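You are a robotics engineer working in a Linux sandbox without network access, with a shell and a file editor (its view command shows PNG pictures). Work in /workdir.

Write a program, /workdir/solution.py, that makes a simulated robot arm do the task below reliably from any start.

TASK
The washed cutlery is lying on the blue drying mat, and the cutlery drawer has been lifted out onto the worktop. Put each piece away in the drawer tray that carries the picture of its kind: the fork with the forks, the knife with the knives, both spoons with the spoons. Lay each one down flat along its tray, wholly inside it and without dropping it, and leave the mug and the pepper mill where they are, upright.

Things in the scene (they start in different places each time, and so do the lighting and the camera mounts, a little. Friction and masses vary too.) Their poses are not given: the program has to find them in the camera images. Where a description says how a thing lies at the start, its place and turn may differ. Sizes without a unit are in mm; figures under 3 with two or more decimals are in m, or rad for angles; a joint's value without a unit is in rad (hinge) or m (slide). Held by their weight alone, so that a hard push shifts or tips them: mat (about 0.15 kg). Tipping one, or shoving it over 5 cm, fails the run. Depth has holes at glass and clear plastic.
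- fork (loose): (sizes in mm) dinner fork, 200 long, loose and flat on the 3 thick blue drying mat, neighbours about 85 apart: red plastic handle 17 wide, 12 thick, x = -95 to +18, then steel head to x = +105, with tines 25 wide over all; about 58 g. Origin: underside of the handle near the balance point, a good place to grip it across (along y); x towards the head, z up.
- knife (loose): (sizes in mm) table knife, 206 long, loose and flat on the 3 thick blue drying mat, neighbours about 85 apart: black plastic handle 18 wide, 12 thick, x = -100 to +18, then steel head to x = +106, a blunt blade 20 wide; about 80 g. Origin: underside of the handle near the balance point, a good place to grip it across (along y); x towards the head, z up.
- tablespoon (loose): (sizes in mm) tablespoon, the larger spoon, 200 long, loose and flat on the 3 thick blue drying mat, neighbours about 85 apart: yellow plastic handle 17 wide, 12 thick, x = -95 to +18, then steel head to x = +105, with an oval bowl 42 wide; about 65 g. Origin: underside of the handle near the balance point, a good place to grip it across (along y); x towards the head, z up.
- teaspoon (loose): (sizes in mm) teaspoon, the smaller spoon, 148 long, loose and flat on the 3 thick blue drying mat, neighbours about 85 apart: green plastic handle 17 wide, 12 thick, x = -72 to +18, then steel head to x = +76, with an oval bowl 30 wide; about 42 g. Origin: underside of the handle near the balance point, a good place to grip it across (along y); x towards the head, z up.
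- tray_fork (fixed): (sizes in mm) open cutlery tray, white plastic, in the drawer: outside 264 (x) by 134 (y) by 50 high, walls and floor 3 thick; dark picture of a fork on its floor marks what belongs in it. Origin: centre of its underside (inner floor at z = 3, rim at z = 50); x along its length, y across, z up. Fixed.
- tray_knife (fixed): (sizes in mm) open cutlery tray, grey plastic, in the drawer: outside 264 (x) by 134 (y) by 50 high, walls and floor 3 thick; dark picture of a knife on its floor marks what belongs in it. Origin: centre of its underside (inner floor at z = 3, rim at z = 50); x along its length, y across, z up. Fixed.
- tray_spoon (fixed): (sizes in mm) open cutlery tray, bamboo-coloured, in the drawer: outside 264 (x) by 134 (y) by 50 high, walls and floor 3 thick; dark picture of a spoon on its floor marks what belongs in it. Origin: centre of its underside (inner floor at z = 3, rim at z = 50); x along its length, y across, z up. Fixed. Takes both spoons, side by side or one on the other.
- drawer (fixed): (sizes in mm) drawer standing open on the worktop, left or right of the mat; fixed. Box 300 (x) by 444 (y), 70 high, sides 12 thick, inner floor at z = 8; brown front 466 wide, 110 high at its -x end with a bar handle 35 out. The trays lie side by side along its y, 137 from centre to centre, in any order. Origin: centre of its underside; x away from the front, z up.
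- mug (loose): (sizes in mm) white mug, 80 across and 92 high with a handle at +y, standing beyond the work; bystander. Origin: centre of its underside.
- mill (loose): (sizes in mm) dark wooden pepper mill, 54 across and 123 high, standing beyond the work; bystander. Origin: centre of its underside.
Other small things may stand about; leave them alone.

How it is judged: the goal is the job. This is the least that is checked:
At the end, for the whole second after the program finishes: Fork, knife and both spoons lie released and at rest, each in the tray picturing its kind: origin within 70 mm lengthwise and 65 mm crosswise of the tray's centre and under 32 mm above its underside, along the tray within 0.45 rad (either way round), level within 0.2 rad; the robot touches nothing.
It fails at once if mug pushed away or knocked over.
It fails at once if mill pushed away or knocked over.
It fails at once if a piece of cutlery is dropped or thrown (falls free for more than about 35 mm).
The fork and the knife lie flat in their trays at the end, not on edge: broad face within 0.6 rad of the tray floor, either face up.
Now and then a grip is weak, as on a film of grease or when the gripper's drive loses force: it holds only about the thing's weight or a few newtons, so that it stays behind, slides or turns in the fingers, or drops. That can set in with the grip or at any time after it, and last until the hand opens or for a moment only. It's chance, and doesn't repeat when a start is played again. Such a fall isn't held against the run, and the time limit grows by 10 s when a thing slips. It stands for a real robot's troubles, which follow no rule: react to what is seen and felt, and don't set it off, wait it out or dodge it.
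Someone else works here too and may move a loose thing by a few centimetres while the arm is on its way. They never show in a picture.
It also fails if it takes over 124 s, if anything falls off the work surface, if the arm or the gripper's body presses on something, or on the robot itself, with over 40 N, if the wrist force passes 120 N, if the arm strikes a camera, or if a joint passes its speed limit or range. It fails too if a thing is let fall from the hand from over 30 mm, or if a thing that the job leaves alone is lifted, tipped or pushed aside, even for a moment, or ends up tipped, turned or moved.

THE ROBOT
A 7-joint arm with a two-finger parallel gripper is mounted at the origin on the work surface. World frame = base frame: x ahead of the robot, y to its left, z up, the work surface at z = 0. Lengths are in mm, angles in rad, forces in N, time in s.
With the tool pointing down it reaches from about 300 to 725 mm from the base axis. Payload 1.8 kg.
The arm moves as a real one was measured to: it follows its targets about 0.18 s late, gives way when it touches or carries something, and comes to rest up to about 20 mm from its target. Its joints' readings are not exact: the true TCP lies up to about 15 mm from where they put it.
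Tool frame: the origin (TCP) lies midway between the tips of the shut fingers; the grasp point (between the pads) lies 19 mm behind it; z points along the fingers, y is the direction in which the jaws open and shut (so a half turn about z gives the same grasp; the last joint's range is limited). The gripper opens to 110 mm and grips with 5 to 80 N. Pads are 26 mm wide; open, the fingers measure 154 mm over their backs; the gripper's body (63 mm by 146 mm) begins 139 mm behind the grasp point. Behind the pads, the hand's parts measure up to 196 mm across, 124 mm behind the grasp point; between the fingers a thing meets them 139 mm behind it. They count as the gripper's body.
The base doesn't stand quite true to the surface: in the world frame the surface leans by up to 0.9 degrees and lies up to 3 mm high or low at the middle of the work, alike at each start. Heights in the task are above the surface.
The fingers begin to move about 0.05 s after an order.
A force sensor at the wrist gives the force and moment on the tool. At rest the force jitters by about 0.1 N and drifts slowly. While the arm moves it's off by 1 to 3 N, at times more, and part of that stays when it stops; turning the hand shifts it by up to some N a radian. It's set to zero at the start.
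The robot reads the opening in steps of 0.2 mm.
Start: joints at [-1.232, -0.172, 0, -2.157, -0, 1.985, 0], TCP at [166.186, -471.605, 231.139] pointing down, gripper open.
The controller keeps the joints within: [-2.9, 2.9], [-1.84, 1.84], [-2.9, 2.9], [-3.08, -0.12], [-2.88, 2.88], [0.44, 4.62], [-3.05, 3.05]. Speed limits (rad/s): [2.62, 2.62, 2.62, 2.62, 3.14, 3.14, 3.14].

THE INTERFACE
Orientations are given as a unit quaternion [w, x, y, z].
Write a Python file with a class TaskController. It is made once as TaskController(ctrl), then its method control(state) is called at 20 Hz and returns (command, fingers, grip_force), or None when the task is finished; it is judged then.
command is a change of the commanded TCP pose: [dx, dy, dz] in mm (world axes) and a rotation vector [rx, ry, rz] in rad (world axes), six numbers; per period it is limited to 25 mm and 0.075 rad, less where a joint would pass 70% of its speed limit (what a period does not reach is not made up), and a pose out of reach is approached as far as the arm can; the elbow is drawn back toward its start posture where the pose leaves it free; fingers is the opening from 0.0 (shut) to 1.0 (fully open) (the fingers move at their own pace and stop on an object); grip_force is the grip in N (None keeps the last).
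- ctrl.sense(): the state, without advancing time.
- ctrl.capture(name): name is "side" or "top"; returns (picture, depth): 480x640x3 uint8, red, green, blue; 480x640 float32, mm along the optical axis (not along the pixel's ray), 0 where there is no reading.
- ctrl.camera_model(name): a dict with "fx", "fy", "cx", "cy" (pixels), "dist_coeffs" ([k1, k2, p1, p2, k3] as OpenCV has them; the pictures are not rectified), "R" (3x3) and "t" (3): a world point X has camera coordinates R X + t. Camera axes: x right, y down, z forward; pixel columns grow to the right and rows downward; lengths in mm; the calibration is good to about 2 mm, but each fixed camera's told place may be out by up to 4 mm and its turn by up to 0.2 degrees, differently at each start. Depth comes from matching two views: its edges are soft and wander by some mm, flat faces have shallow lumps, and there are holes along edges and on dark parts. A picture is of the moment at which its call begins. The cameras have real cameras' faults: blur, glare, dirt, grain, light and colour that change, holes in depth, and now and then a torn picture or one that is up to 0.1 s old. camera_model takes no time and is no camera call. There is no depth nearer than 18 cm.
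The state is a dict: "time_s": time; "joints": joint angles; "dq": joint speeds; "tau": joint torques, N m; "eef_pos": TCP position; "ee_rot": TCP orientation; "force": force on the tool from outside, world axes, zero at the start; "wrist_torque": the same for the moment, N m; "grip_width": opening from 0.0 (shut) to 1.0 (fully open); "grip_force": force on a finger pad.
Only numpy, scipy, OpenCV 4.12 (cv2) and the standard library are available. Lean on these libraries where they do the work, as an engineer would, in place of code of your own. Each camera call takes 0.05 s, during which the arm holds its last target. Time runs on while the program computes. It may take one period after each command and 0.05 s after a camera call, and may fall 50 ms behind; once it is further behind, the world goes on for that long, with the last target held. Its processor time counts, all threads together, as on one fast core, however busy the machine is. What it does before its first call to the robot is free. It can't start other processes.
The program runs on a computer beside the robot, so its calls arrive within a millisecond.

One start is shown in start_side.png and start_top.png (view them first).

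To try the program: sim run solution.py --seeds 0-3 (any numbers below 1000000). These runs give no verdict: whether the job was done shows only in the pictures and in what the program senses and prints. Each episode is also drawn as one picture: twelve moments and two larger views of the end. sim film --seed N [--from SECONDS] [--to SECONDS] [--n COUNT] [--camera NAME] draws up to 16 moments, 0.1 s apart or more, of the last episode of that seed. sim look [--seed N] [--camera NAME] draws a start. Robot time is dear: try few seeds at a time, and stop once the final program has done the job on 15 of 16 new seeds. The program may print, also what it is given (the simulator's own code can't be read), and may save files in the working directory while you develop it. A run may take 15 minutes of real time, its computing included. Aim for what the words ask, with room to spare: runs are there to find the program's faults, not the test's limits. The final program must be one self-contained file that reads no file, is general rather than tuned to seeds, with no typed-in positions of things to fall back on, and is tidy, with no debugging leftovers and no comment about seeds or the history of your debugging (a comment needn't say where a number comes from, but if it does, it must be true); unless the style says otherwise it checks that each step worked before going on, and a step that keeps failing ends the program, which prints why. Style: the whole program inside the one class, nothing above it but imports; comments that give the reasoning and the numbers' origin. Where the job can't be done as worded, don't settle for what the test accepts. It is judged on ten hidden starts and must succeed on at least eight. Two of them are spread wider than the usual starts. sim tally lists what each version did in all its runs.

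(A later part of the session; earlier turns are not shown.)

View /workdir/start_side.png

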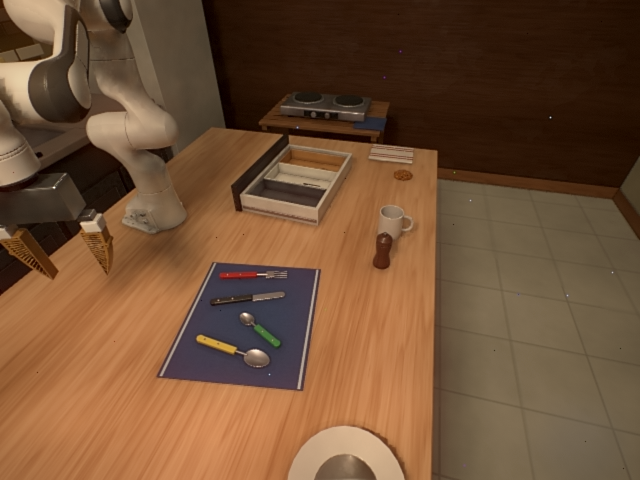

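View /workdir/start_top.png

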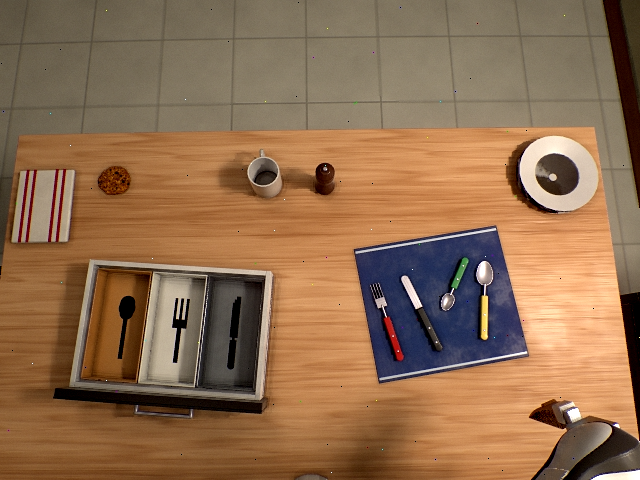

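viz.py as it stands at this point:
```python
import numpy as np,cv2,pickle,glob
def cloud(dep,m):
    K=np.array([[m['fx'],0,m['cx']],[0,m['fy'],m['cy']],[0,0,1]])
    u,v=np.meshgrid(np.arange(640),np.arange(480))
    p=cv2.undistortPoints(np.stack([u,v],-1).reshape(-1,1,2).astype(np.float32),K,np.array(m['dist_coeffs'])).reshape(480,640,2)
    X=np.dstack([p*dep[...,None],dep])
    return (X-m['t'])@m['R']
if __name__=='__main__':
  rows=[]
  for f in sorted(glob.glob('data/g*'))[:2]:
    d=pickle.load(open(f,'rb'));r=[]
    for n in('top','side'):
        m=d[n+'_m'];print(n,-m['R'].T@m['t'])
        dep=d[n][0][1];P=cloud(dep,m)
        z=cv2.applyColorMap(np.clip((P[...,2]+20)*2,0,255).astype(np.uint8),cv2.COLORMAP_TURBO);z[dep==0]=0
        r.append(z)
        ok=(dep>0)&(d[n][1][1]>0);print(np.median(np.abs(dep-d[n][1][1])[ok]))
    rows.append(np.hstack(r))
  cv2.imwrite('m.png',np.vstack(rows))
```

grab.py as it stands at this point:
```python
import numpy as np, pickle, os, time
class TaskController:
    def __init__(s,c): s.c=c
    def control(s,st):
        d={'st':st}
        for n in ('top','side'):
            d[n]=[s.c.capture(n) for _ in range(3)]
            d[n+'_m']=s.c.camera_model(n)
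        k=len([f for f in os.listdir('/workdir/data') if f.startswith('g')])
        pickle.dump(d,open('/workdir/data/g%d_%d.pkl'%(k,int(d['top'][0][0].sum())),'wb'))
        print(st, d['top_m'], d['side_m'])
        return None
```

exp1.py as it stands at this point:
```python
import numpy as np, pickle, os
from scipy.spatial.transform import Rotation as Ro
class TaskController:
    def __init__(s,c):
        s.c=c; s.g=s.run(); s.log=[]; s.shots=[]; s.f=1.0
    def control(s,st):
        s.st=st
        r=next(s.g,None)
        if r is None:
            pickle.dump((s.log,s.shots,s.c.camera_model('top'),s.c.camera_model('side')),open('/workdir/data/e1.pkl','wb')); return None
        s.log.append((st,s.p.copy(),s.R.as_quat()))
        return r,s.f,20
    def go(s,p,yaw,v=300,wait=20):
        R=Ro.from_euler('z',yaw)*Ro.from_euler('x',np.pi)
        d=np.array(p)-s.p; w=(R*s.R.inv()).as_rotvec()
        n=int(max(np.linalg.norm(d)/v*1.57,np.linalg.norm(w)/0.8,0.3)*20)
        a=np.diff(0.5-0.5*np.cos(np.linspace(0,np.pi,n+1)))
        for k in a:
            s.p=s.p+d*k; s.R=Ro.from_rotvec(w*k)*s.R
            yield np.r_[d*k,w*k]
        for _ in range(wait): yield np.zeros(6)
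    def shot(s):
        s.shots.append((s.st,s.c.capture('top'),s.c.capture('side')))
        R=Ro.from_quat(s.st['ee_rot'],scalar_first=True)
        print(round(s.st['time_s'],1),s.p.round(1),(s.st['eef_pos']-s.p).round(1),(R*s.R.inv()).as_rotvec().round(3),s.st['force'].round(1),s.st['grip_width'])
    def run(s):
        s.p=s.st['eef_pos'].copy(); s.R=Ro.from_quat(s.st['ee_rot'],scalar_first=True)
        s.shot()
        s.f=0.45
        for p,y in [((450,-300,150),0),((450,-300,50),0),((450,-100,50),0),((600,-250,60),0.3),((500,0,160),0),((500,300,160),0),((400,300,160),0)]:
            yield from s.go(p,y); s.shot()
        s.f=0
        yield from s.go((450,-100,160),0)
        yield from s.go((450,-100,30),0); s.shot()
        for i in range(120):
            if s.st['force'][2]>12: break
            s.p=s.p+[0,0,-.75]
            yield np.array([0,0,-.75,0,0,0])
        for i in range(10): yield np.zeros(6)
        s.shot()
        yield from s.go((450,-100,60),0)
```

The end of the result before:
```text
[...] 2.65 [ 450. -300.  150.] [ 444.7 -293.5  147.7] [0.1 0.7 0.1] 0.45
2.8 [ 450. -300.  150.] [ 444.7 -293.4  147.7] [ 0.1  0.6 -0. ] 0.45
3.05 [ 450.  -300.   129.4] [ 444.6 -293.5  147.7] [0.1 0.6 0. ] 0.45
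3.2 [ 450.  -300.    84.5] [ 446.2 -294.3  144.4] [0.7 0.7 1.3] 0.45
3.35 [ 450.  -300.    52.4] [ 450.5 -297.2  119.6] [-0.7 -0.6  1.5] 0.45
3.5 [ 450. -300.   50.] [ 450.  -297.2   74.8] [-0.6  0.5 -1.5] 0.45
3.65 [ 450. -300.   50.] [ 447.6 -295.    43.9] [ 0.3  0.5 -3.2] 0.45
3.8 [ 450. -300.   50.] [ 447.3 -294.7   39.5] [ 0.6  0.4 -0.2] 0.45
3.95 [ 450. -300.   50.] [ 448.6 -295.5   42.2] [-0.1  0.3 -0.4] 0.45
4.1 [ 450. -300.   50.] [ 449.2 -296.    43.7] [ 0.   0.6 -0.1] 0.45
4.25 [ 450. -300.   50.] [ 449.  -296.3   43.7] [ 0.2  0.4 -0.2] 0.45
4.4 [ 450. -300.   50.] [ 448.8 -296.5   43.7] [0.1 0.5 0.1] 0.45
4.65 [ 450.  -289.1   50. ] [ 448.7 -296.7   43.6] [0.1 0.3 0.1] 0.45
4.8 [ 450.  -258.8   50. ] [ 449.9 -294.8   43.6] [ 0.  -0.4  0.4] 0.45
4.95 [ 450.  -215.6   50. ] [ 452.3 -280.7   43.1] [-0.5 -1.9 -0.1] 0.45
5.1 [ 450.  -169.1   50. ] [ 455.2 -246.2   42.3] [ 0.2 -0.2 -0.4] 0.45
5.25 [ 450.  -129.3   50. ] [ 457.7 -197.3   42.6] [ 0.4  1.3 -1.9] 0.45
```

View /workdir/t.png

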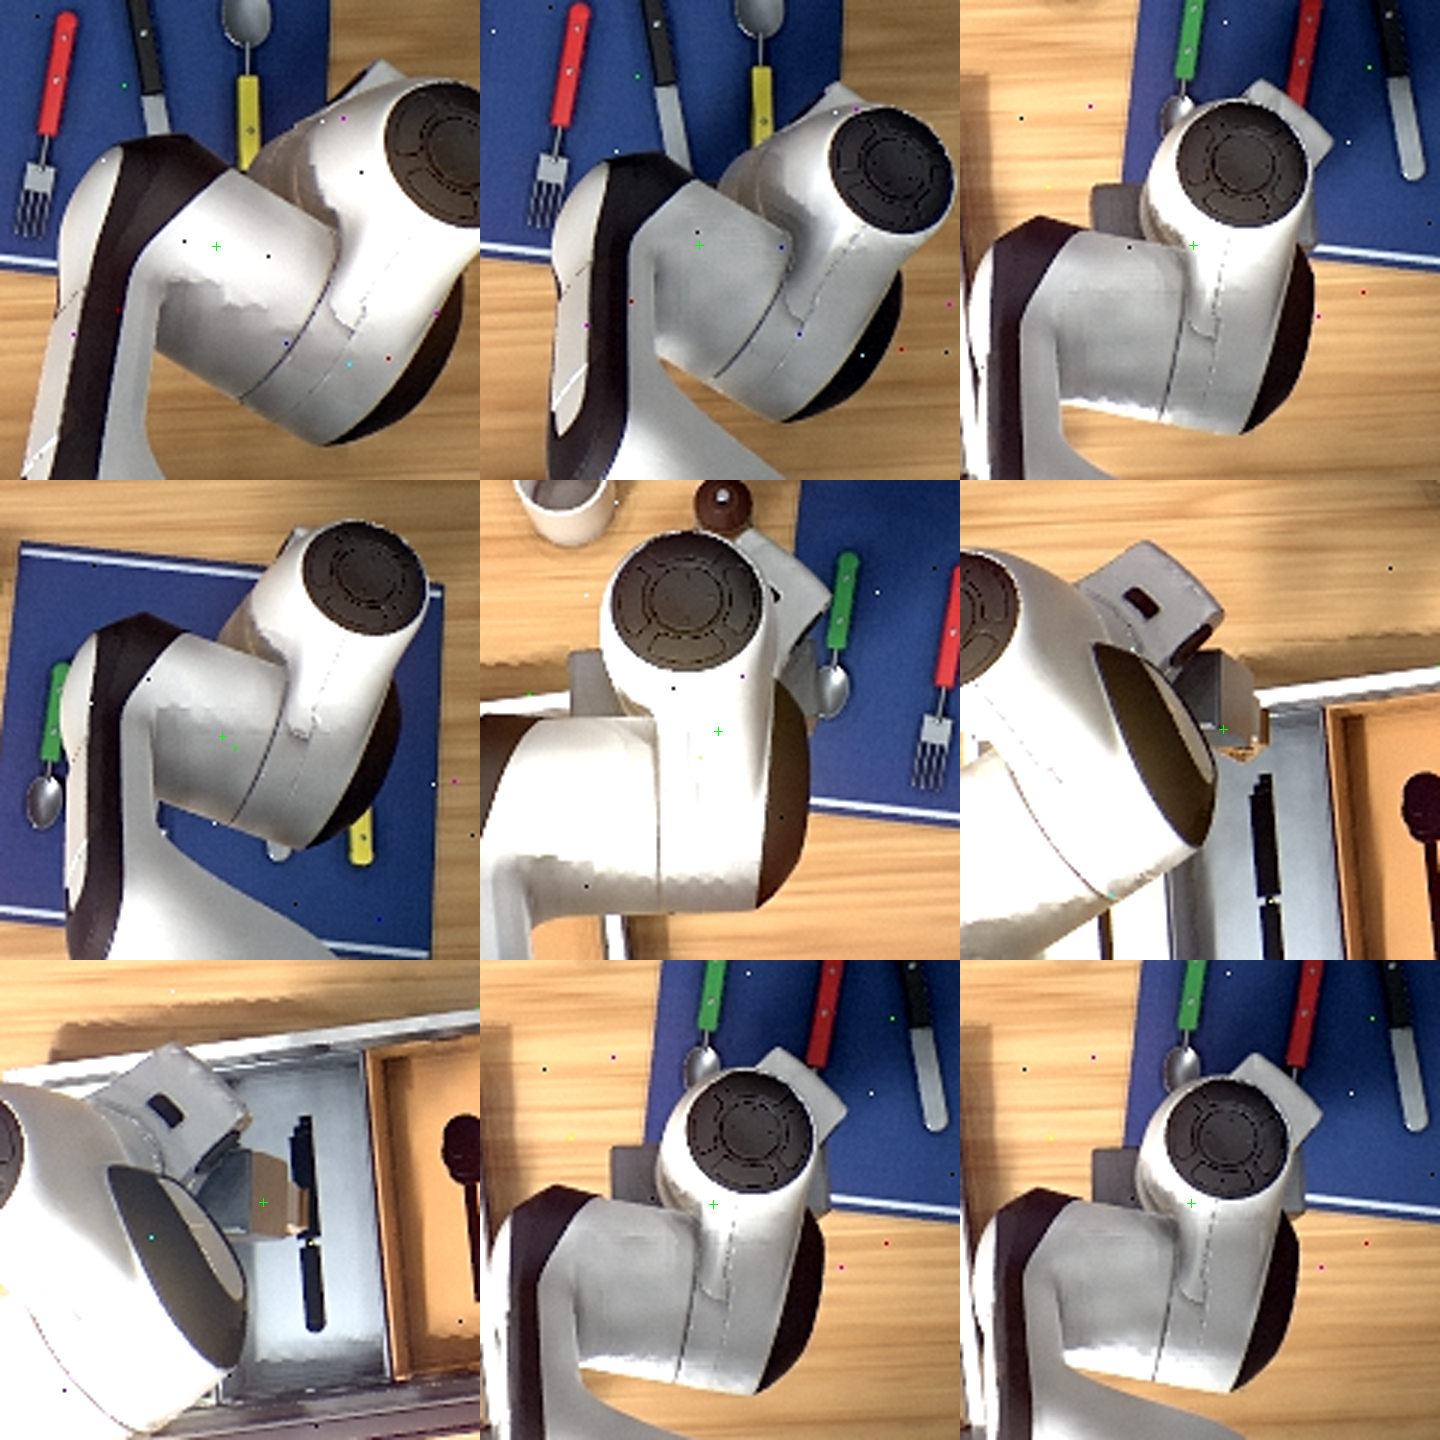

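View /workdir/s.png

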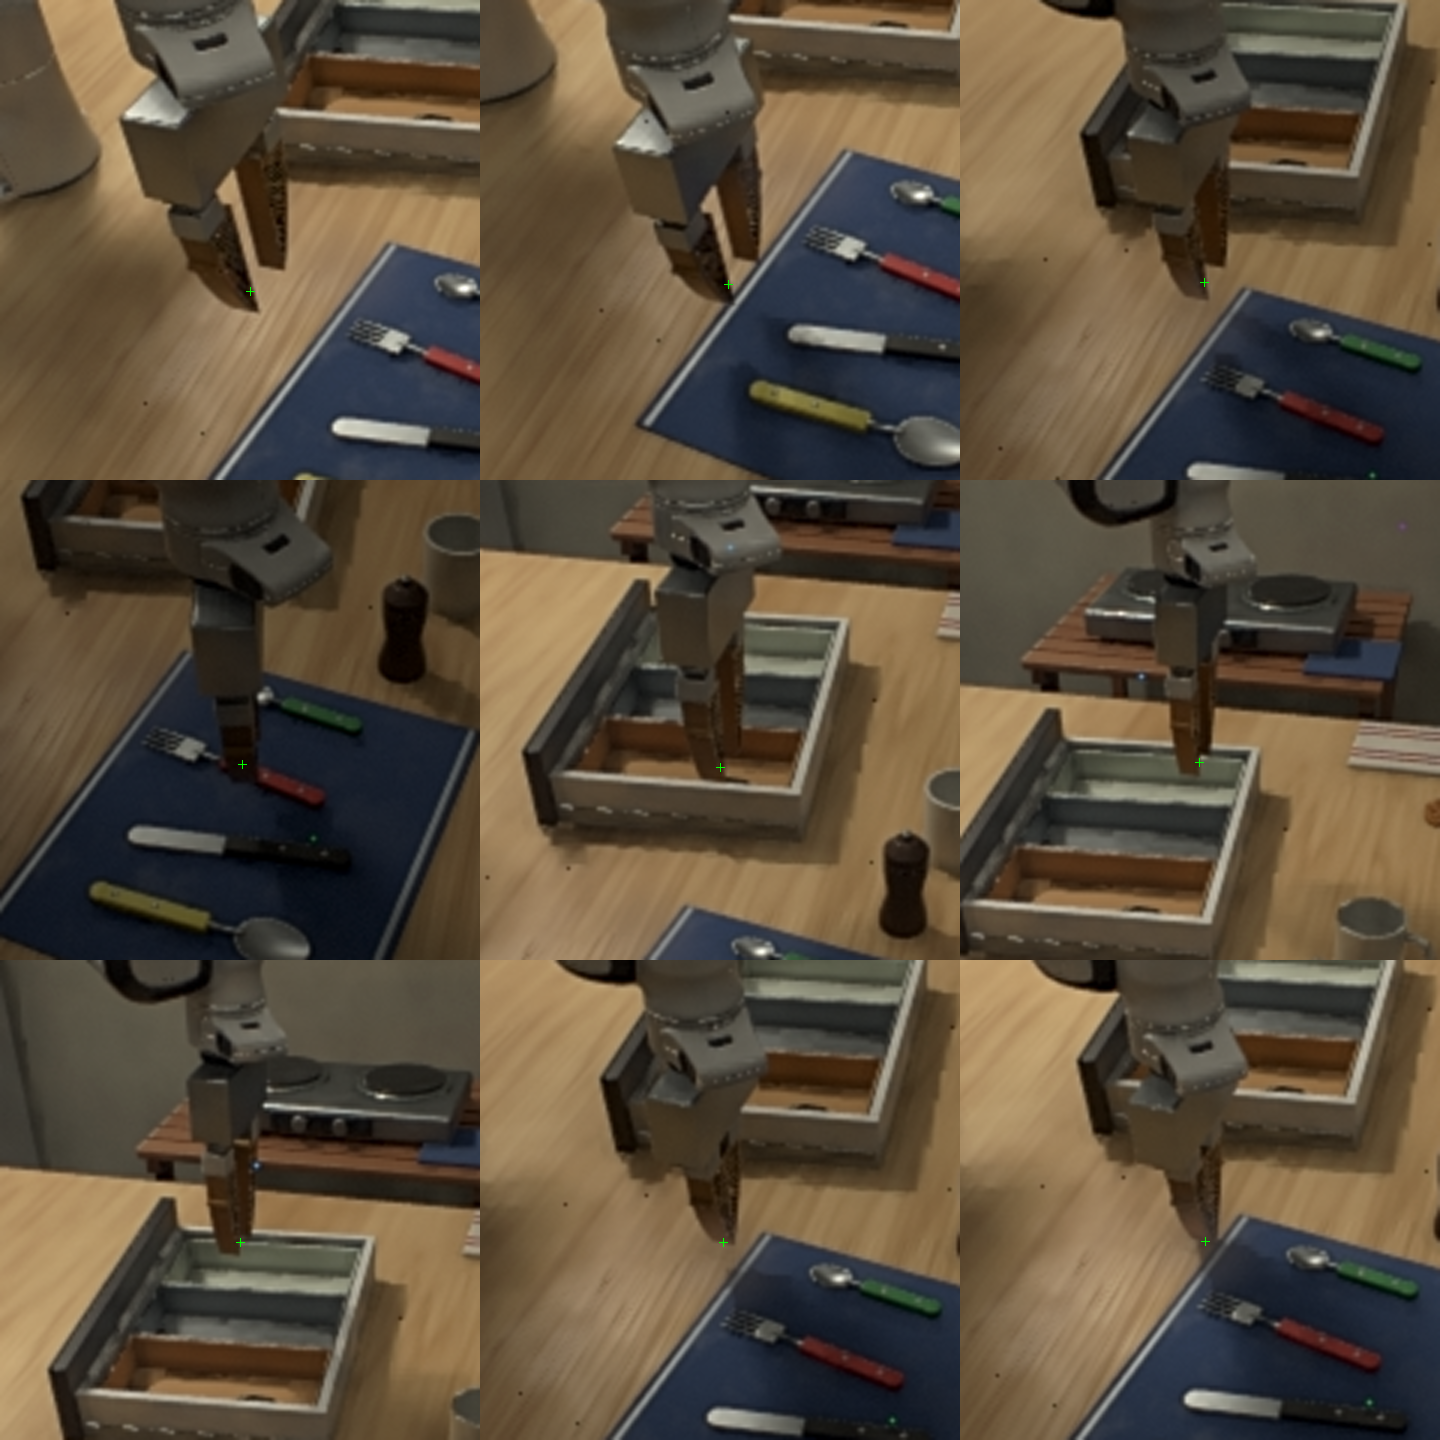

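```bash
cd /workdir; cat > v2.py <<'E'
import pickle,cv2,numpy as np
from viz import cloud
from scipy.spatial.transform import Rotation as Ro
log,shots,mt,ms=pickle.load(open('data/e1.pkl','rb'))
def plot(Q,a,b,S=1.6,col=(0,0,0),im=None):
    if im is None:
        im=np.full((480,360,3),255,np.uint8)
        for k in range(-100,300,20):
            cv2.line(im,(int(180+k*S),0),(int(180+k*S),480),(230,220,220) if k else (0,200,0)); cv2.line(im,(0,int(450-k*S)),(360,int(450-k*S)),(230,220,220) if k%100 else (0,200,0))
    for q in Q: cv2.circle(im,(int(180+q[a]*S),int(450-q[b]*S)),1,col,-1)
    return im
rows=[]
for s in [shots[i] for i in (0,1,6)]:
    st=s[0];R=Ro.from_quat(st['ee_rot'],scalar_first=True).as_matrix()
    r=[None]*3
    for i,m,col in((2,ms,(0,0,0)),(1,mt,(0,0,255))):
        P=cloud(s[i][1],m)[s[i][1]>0];Q=(P-st['eef_pos'])@R*[1,-1,-1]
        Q=Q[(abs(Q[:,0])<110)&(abs(Q[:,1])<110)&(Q[:,2]>-15)&(Q[:,2]<280)]
        B=Q[(Q[:,2]>165)&(Q[:,2]<205)]+[0,130,0]
        r=[plot(Q,0,2,col=col,im=r[0]),plot(Q,1,2,col=col,im=r[1]),plot(B-[0,30,0],0,1,col=col,im=r[2])]
    rows.append(np.hstack(r))
cv2.imwrite('m.png',np.vstack(rows))
E
python3 v2.py
```

View /workdir/m.png

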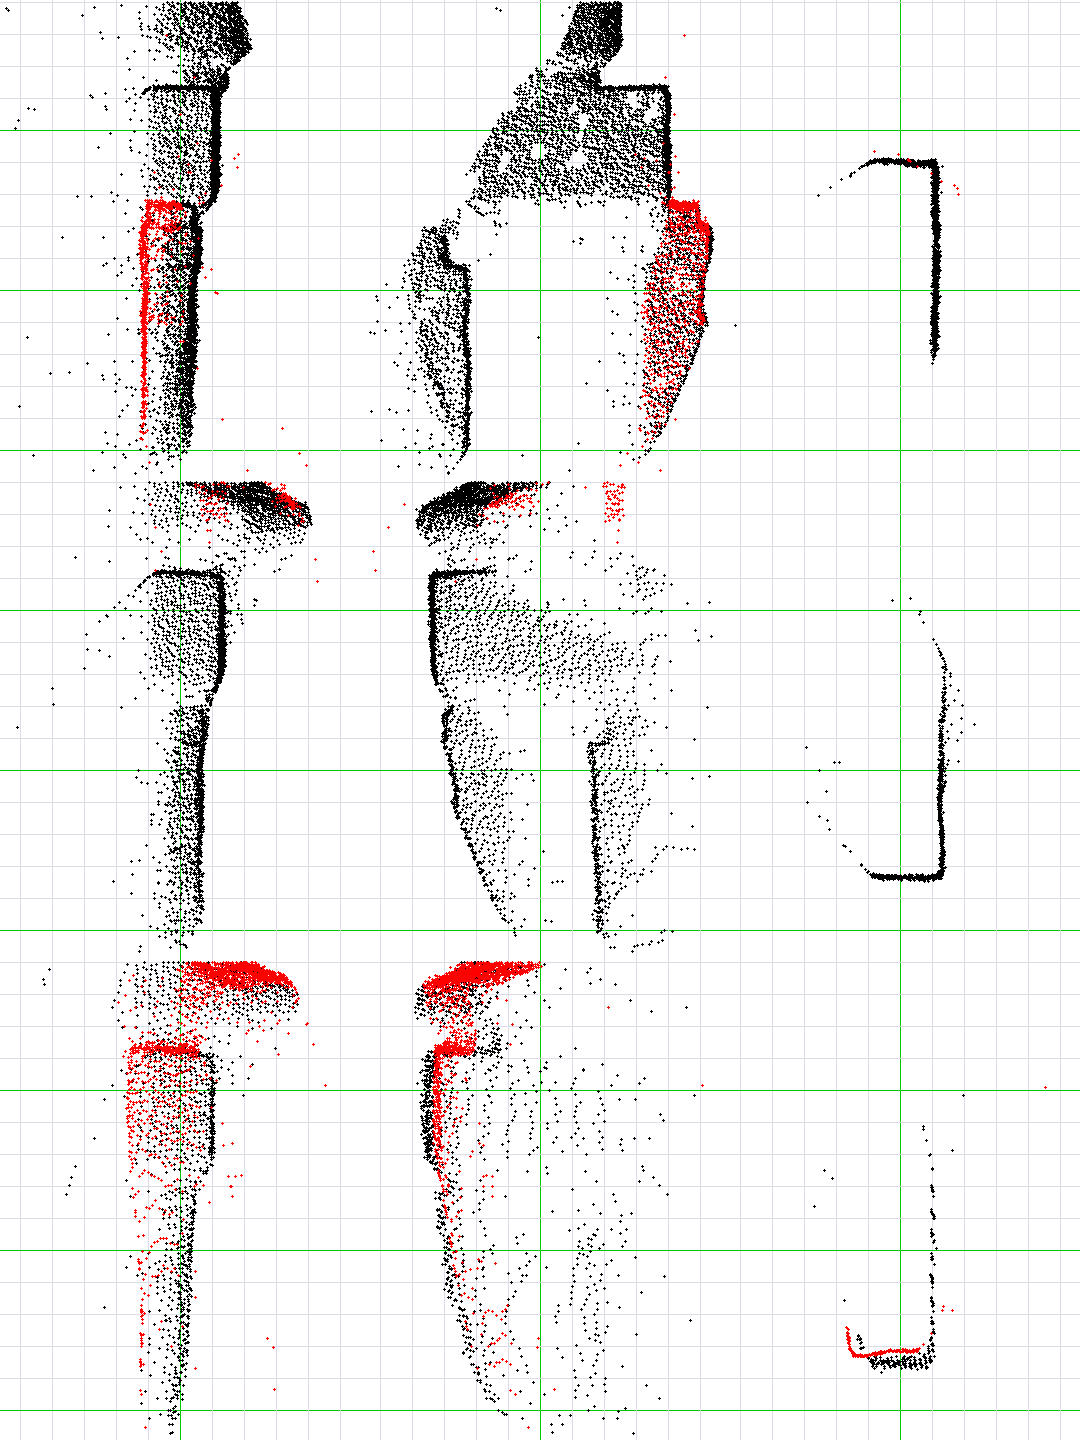

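```bash
cd /workdir; sed -i 's/        print(st.*//' grab.py; sim run grab.py --seeds 2-19 | tail -1
python3 - <<'E'
s=open('exp1.py').read()
a=s.index("        for p,y in [(")
s=s[:a]+'''        for p,y in [((500,-330,150),-2.9),((500,-330,150),-2.9+1.57),((500,-330,150),-2.9+3.14),((500,-330,150),-2.9+4.71)]:
            yield from s.go(p,y,wait=14); s.shot(); s.shot()
'''
open('exp2.py','w').write(s.replace('e1.pkl','e2.pkl'))
E
sim run exp2.py --seeds 3; ls data
```

```text
18 run
seed 3: ran (12.9 s)
  peaks (forces smoothed over 0.04 s; joint_speed as a share of its limit): {'wrist_N': 1.07, 'joint_speed': 0.57}
  printed:
    0.0 [ 165.8 -470.4  230.1] [0. 0. 0.] [0. 0. 0.] [0. 0. 0.] 1.0
    2.9 [ 500. -330.  150.] [-6.7  3.8 -3.4] [0.007 0.005 0.017] [ 0.1 -0.2 -0.1] 0.4502262443438914
    2.9 [ 500. -330.  150.] [-6.7  3.8 -3.4] [0.007 0.005 0.017] [ 0.1 -0.2 -0.1] 0.4502262443438914
    5.7 [ 500. -330.  150.] [-6.6  3.2 -3.8] [-0.001  0.011 -0.017] [-0.1  0.1 -0.2] 0.4502262443438914
    5.7 [ 500. -330.  150.] [-6.6  3.2 -3.8] [-0.001  0.011 -0.017] [-0.1  0.1 -0.2] 0.4502262443438914
    8.6 [ 500. -330.  150.] [-7.6  1.5 -3.9] [-0.005  0.014 -0.015] [-0.2 -0.3 -0.3] 0.4502262443438914
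    8.6 [ 500. -330.  150.] [-7.6  1.5 -3.9] [-0.005  0.014 -0.015] [-0.2 -0.3 -0.3] 0.4502262443438914
    11.4 [ 500. -330.  150.] [-7.7  1.3 -4. ] [-0.006  0.014 -0.015] [-0.2 -0.1 -0.3] 0.4502262443438914
    11.4 [ 500. -330.  150.] [-7.7  1.3 -4. ] [-0.006  0.014 -0.015] [-0.2 -0.1 -0.3] 0.4502262443438914
seed 3 drawn, picture: /workdir/pics/film_22_3.png
1 run
e1.pkl
e2.pkl
g0_128749396.pkl
g10_100578980.pkl
g11_188879632.pkl
g12_106721655.pkl
g13_77808194.pkl
g14_95896957.pkl
g15_91110488.pkl
g16_106463646.pkl
g17_100628994.pkl
g18_171872830.pkl
g19_85198495.pkl
g1_99268842.pkl
g2_88436821.pkl
g3_91519592.pkl
g4_84463498.pkl
g5_128942366.pkl
g6_113671178.pkl
g7_77291884.pkl
g8_90865199.pkl
g9_168936121.pkl
```

```bash
cd /workdir; cat > v3.py <<'E'
exec(open('v2.py').read().split('rows=[]')[0].replace('e1','e2'))
r=[None]*3
for s,col in zip(shots[1::2],[(0,0,0),(0,0,255),(255,0,0),(0,140,0)]):
    st=s[0];R=Ro.from_quat(st['ee_rot'],scalar_first=True).as_matrix()
    P=cloud(s[2][1],ms)[s[2][1]>0];Q=(P-st['eef_pos'])@R*[1,-1,-1]
    Q=Q[(abs(Q[:,0])<110)&(abs(Q[:,1])<110)&(Q[:,2]>-15)&(Q[:,2]<280)]
    B=Q[(Q[:,2]>165)&(Q[:,2]<205)]+[0,130,0]
    r=[plot(Q,0,2,col=col,im=r[0]),plot(Q,1,2,col=col,im=r[1]),plot(B-[0,30,0],0,1,col=col,im=r[2])]
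    B[:,1]-=130
    c=(-ms['R'].T@ms['t']-st['eef_pos'])@R*[1,-1,-1]
    sx,sy=np.sign(c[:2])
    print('cam',c.round(), 'xface',np.median(B[(abs(B[:,1])<50)&(B[:,0]*sx>10),0]),'yface',np.median(B[(abs(B[:,0])<15)&(B[:,1]*sy>55),1]), 'top',np.median(Q[(abs(Q[:,0])<15)&(Q[:,1]*sy>48)&(Q[:,1]*sy<62)&(Q[:,2]>210)&(Q[:,2]<240),2]))
    for z in (15,40,70,100,125):
        F=Q[abs(Q[:,2]-z)<5]
        print('  z',z,'back',np.median(F[(abs(F[:,0])<9)&(F[:,1]*sy>0),1]).round(1),'pad',np.median(F[(abs(F[:,0])<9)&(F[:,1]*sy<0),1]).round(1),'side',np.percentile(F[:,0]*sx,85).round(1))
cv2.imwrite('m.png',cv2.resize(np.hstack(r),None,fx=1.5,fy=1.5))
import glob
im=[cv2.resize(pickle.load(open(f,'rb'))['top'][0][0][100:,:,::-1],None,fx=.75,fy=.75,interpolation=cv2.INTER_AREA) for f in sorted(glob.glob('data/g*'))]
cv2.imwrite('t.png',np.vstack([np.hstack(im[k:k+4]) for k in range(0,20,4)]))
E
python3 v3.py 2>/dev/null
```

View /workdir/m.png

View /workdir/t.png

```text
cam [-164.  582.  615.] xface -28.727901418594865 yface 64.87880347429774 top 221.81576279898363
  z 15 back 27.6 pad nan side 15.1
  z 40 back 37.5 pad nan side 16.8
  z 70 back 51.9 pad -31.7 side 17.4
  z 100 back 52.0 pad nan side 18.1
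  z 125 back 58.1 pad nan side 19.5
cam [580. 180. 612.] xface 16.126274153613338 yface 76.92908666934349 top 222.64844646174438
  z 15 back 38.4 pad -22.9 side -2.3
  z 40 back 40.6 pad -29.4 side -0.6
  z 70 back 47.4 pad -35.7 side 1.8
  z 100 back 49.8 pad -34.3 side 2.9
  z 125 back 54.5 pad -43.8 side 5.0
cam [ 179. -580.  612.] xface 28.37875482259579 yface -64.78089899959227 top 222.41232364836557
  z 15 back -26.4 pad 34.8 side 14.9
  z 40 back -37.5 pad 30.5 side 16.6
  z 70 back -49.5 pad 28.1 side 16.9
  z 100 back -53.0 pad nan side 17.5
  z 125 back -59.2 pad nan side 19.2
cam [-580. -178.  611.] xface -15.860034239134803 yface -77.37898386255287 top 222.74039477638428
  z 15 back -37.4 pad 25.2 side -3.6
  z 40 back -40.3 pad 30.6 side -0.2
  z 70 back -47.7 pad 29.2 side 1.2
  z 100 back -57.4 pad 37.2 side 2.7
  z 125 back -55.5 pad 42.5 side 5.5
```

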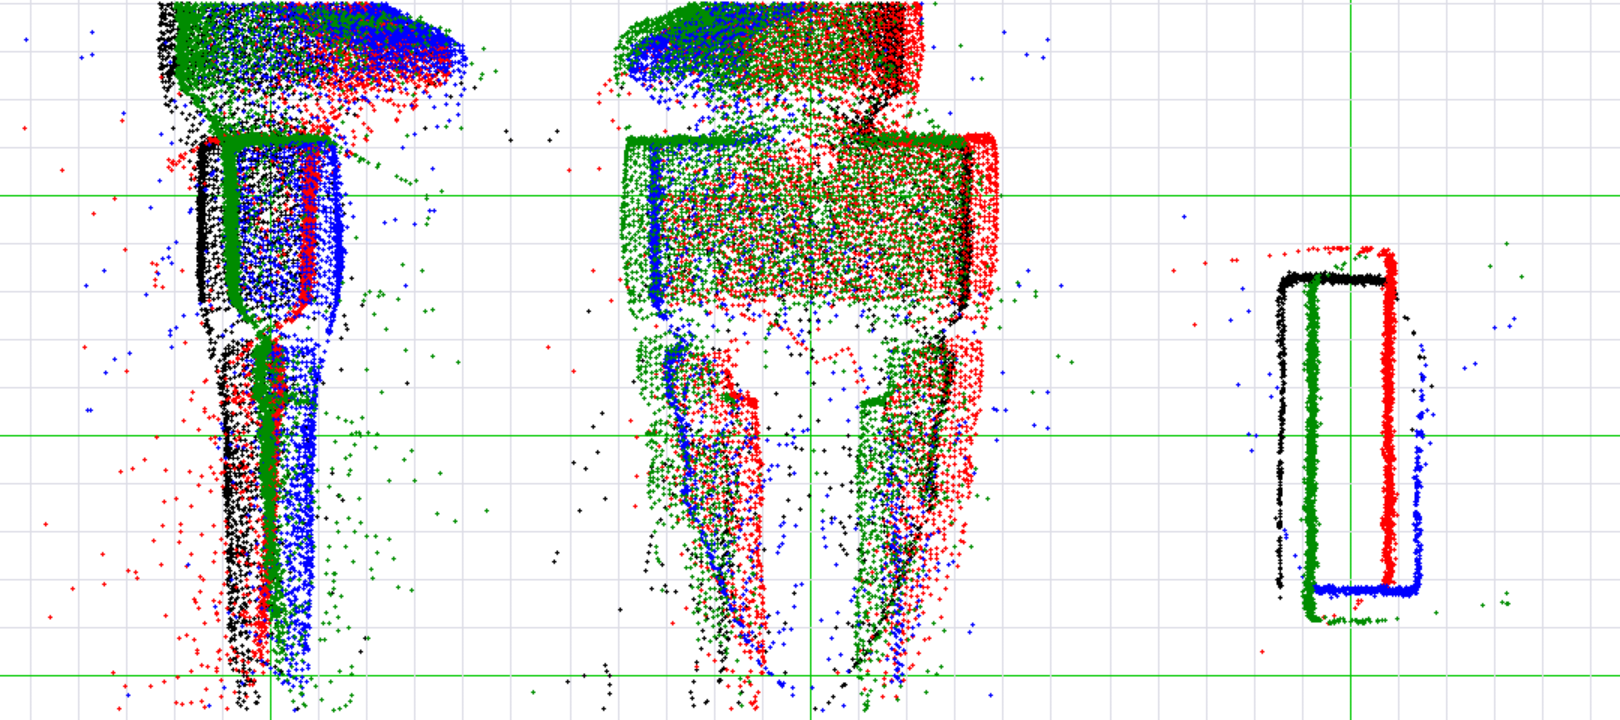

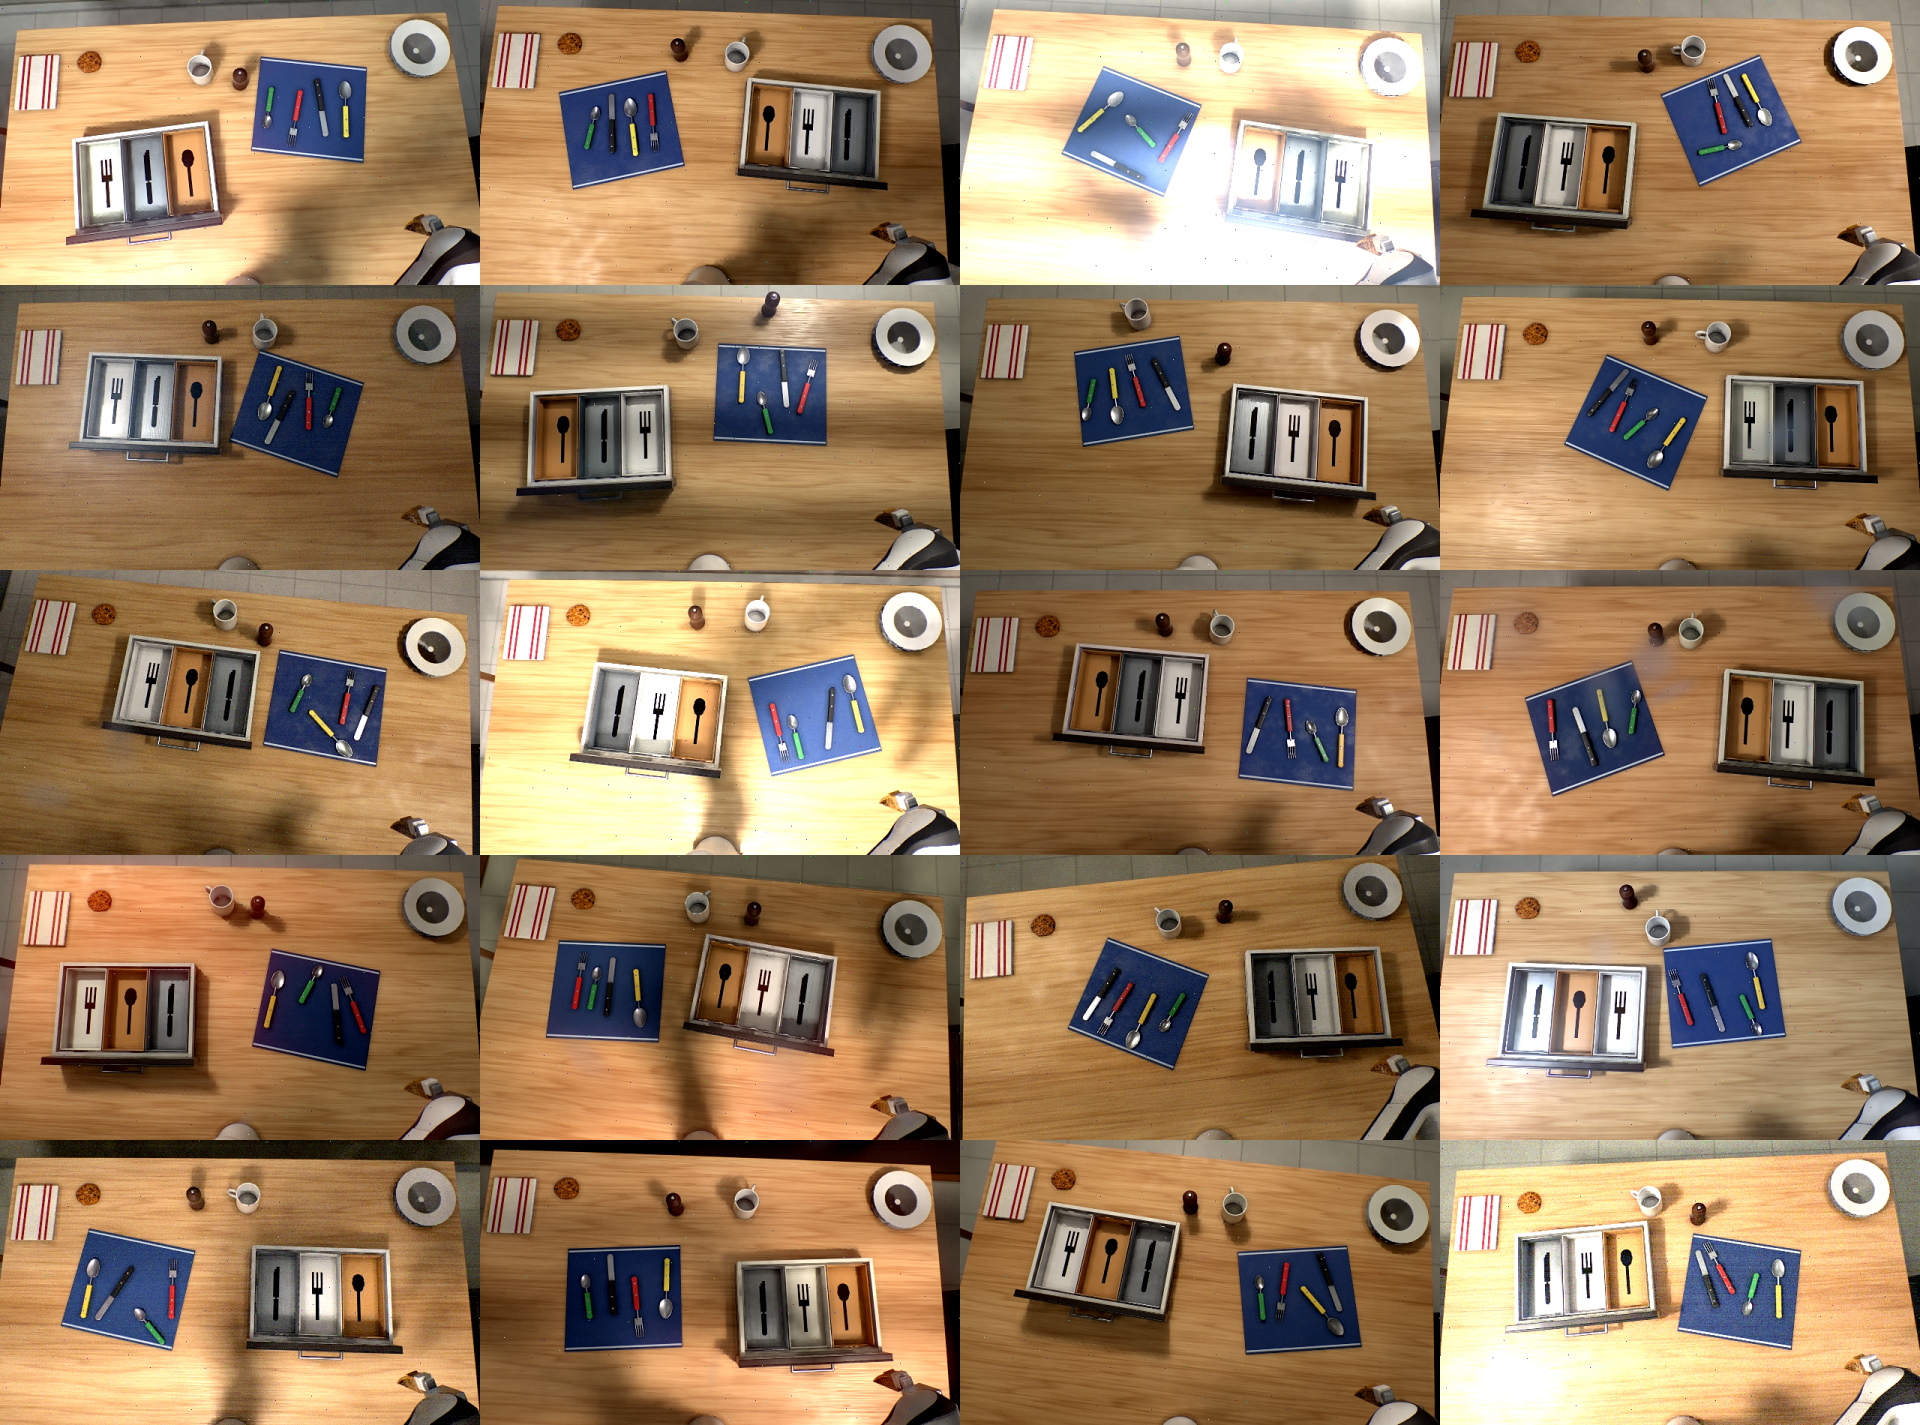

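```bash
cd /workdir; cat > v4.py <<'E'
import pickle,cv2,numpy as np,glob
from viz import cloud
from scipy.spatial.transform import Rotation as Ro
from scipy.optimize import least_squares
def sdf(Q,w,g):
    a,b,top,f0,fk,t0,tk,tmax=g
    x,y,z=np.abs(Q[:,0]),np.abs(Q[:,1]),Q[:,2]
    box=np.max([x-a,y-b,z-top,158-z],0)
    y=y-w/2
    fin=np.max([x-f0-fk*z,-y,(y-t0-tk*z)/np.hypot(1,tk),y-tmax,-z,z-115],0)
    return np.minimum(box,fin)
S=[]
def add(st,dep,m,tag):
    R=Ro.from_quat(st['ee_rot'],scalar_first=True).as_matrix()*[1,-1,-1]
    Q=(cloud(dep,m)[dep>0]-st['eef_pos'])@R
    Q=Q[(abs(Q[:,0])<50)&(abs(Q[:,1])<115)&(Q[:,2]>5)&((Q[:,2]<105)|((Q[:,2]>165)&((Q[:,2]<210)|((Q[:,2]<238)&(abs(Q[:,1])>52)))))]
    return Q[::max(1,len(Q)//600)],R
for f in sorted(glob.glob('data/g*')):
    d=pickle.load(open(f,'rb'))
    a,R=add(d['st'],d['side'][0][1],d['side_m'],0);b,_=add(d['st'],d['top'][0][1],d['top_m'],0)
    S.append((a,b,110,R))
for e in('e1','e2'):
    log,shots,mt,ms=pickle.load(open(f'data/{e}.pkl','rb'))
    for s in (shots[:-1] if e=='e1' else shots[1:]):
        a,R=add(s[0],s[2][1],ms,0);S.append((a,a[:0],s[0]['grip_width']*110,R))
g=np.array([24,73,223,13,.03,3,.46,38.]);X=np.zeros((len(S),6))
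def tr(Q,x): return Ro.from_rotvec(-x[3:]/200).apply(Q-x[:3])
for it in range(6):
    for i,(a,b,w,R) in enumerate(S):
        Q=np.vstack([a,b]);X[i]=least_squares(lambda x:np.r_[sdf(tr(Q,x),w,g),x[3:]*.3],X[i],loss='cauchy',f_scale=2).x
    g=least_squares(lambda g:np.concatenate([sdf(tr(np.vstack(s[:2]),x),s[2],g) for s,x in zip(S,X)]),g,loss='cauchy',f_scale=2).x;print(g.round(3))
np.set_printoptions(suppress=True,precision=1)
for (a,b,w,R),x in zip(S,X):
    x=least_squares(lambda x:np.r_[sdf(tr(a,x),w,g),x[3:]*.3],np.zeros(6),loss='cauchy',f_scale=2).x
    r=sdf(tr(a,x),w,g);print(len(a),round(w),R@x[:3],R@x[3:]*5,np.mean(abs(r)<3).round(2), np.median(sdf(tr(b,x),w,g)).round(1) if len(b) else '')
E
python3 v4.py
```

```bash
cd /workdir; cat > v5.py <<'E'
import pickle,cv2,numpy as np,glob
from viz import cloud
T=[]
for f in ['data/g6_113671178.pkl','data/g7_77291884.pkl']:
    d=pickle.load(open(f,'rb'));m=d['top_m'];dep=np.median([x[1] for x in d['top']],0);P=cloud(dep,m);C=d['top'][0][0]
    k=(dep>0)&(P[...,0]>200)&(P[...,0]<700)&(P[...,1]<-20)&(P[...,1]>-600)&(P[...,2]<130)
    Q=P[k];F=Q[(Q[:,2]>98)];F=F[F[:,0]<np.median(F[:,0])+40];c=F[:,:2].mean(0);v=np.linalg.svd(F[:,:2]-c,full_matrices=False)[2][0];v*=np.sign(v[1]);u=np.array([v[1],-v[0]])
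    L=np.c_[(Q[:,:2]-c)@u,(Q[:,:2]-c)@v,Q[:,2]]
    im=np.full((300,1500,3),255,np.uint8)
    for x in range(-60,400,10): cv2.line(im,(200+3*x,0),(200+3*x,299),(200,200,200) if x%50 else (0,200,0))
    for q in L[abs(L[:,1])<190]: cv2.circle(im,(int(200+3*q[0]),int(270-2*q[2])),0,(0,0,0))
    T.append(im)
    im=np.full((300,1500,3),255,np.uint8)
    for x in range(-250,250,10): cv2.line(im,(750+3*x,0),(750+3*x,299),(200,200,200) if x%50 else (0,200,0))
    for q in L[(L[:,0]>50)&(L[:,0]<250)]: cv2.circle(im,(int(750+3*q[1]),int(270-2*q[2])),0,(0,0,0))
    T.append(im)
cv2.imwrite('m.png',np.vstack(T))
E
python3 v5.py
```

View /workdir/m.png

```text
[2.41040e+01 7.30540e+01 2.23194e+02 1.37130e+01 1.10000e-02 6.81100e+00
 4.09000e-01 3.75190e+01]
[2.42160e+01 7.30570e+01 2.23232e+02 1.32990e+01 1.00000e-02 7.62200e+00
 4.02000e-01 3.77020e+01]
[2.43180e+01 7.30610e+01 2.23243e+02 1.28720e+01 1.10000e-02 8.14400e+00
 3.97000e-01 3.78590e+01]
[2.44070e+01 7.30700e+01 2.23245e+02 1.25610e+01 1.20000e-02 8.44100e+00
 3.95000e-01 3.79820e+01]
[2.44870e+01 7.30820e+01 2.23239e+02 1.23130e+01 1.30000e-02 8.68200e+00
 3.93000e-01 3.80590e+01]
[2.45570e+01 7.30960e+01 2.23233e+02 1.21400e+01 1.30000e-02 8.84100e+00
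 3.92000e-01 3.81220e+01]
623 110 [ 6.8 10.   2.5] [ 30.3  -7.1 -11.9] 0.96 4.3
659 110 [ 7.9 11.9  7. ] [ 36.9 -12.2  -3. ] 0.95 -2.8
616 110 [9.6 7.2 7.6] [ 36.5 -17.3  -2.7] 0.94 2.8
635 110 [5.1 9.6 5.3] [ 32.8 -12.4  -1.2] 0.95 1.0
684 110 [5.  9.2 7.3] [ 30.7 -10.6  -0.4] 0.95 1.7
649 110 [4.7 9.6 1.5] [36.6 -4.9 -3. ] 0.94 1.9
633 110 [ 4.9 12.8  3.4] [33.8 -6.5 -3.5] 0.95 -3.1
648 110 [ 5.  10.6  3.9] [ 39.5 -10.1   0.5] 0.94 1.0
639 110 [6.2 5.3 3.2] [ 34.3 -14.1  -4.5] 0.91 1.6
633 110 [ 7.1 12.8  4.8] [ 37.  -12.6  -6.6] 0.94 -3.1
647 110 [8.3 8.4 3.5] [ 35.3 -12.2   0.7] 0.94 1.8
657 110 [7.9 9.6 5.1] [ 37.9 -12.3  -1.7] 0.94 -0.5
623 110 [ 7.4 13.2  0.5] [ 32.7 -13.9  -6. ] 0.96 -4.4
694 110 [4.9 8.4 3.6] [ 36.9 -10.7   3. ] 0.94 1.0
634 110 [11.3 11.2  0.3] [ 32.9 -17.7  -3.4] 0.95 -1.7
660 110 [6.  8.9 5. ] [40.5 -8.4 -0.7] 0.93 -0.3
655 110 [ 5.5 14.4  2.1] [34.  -9.9 -3.8] 0.95 -1.5
619 110 [6.2 6.7 5. ] [30.4 -7.3 -5.9] 0.95 0.3
652 110 [6.6 9.4 3.7] [ 35.  -21.5  -4.5] 0.94 -1.6
620 110 [ 4.5 10.   2.3] [37.  -8.6  2. ] 0.95 -1.1
718 110 [ 7.2 10.8  2.3] [ 33.3  -7.7 -11.9] 0.94 
606 50 [-0.9 12.2  1.8] [33.1 12.6  0.6] 0.93 
677 50 [-2.7 10.6  1.3] [26.  17.1 -0.1] 0.9 
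1023 50 [-4.4  8.6  1.4] [ 20.8  20.  -10. ] 0.9 
705 50 [-2.3 11.4 -0.2] [28.2 11.7 -6.7] 0.95 
1068 50 [-6.   9.8  1.2] [ 22.4  30.  -14.9] 0.87 
653 50 [-10.2   6.1   0.4] [15.3 30.3  7.3] 0.78 
701 50 [-9.5  5.5 -0.4] [  7.7  35.1 -10. ] 0.78 
862 0 [-3.3  7.3  1.4] [ 11.5  12.9 -30.4] 0.9 
718 50 [ 1.1 13.7  0.1] [ 24.2   4.6 -11.3] 0.93 
675 50 [-0.1 13.9  0. ] [23.5 13.1 -7.1] 0.95 
726 50 [ 0.2 15.9  0.1] [37.   8.9 -4.8] 0.95 
674 50 [ 0.3 15.7  0.1] [34.8  8.  -8.6] 0.96 
662 50 [ 0.9 13.   0.2] [20.4  4.4  0. ] 0.93 
683 50 [ 0.1 13.5 -0.2] [23.   9.2 -6.4] 0.93 
769 50 [ 0.7 16.3 -0.5] [ 37.6   6.1 -14. ] 0.97 
749 50 [ 0.2 15.6 -0.2] [35.5  8.4 -8.5] 0.96
```

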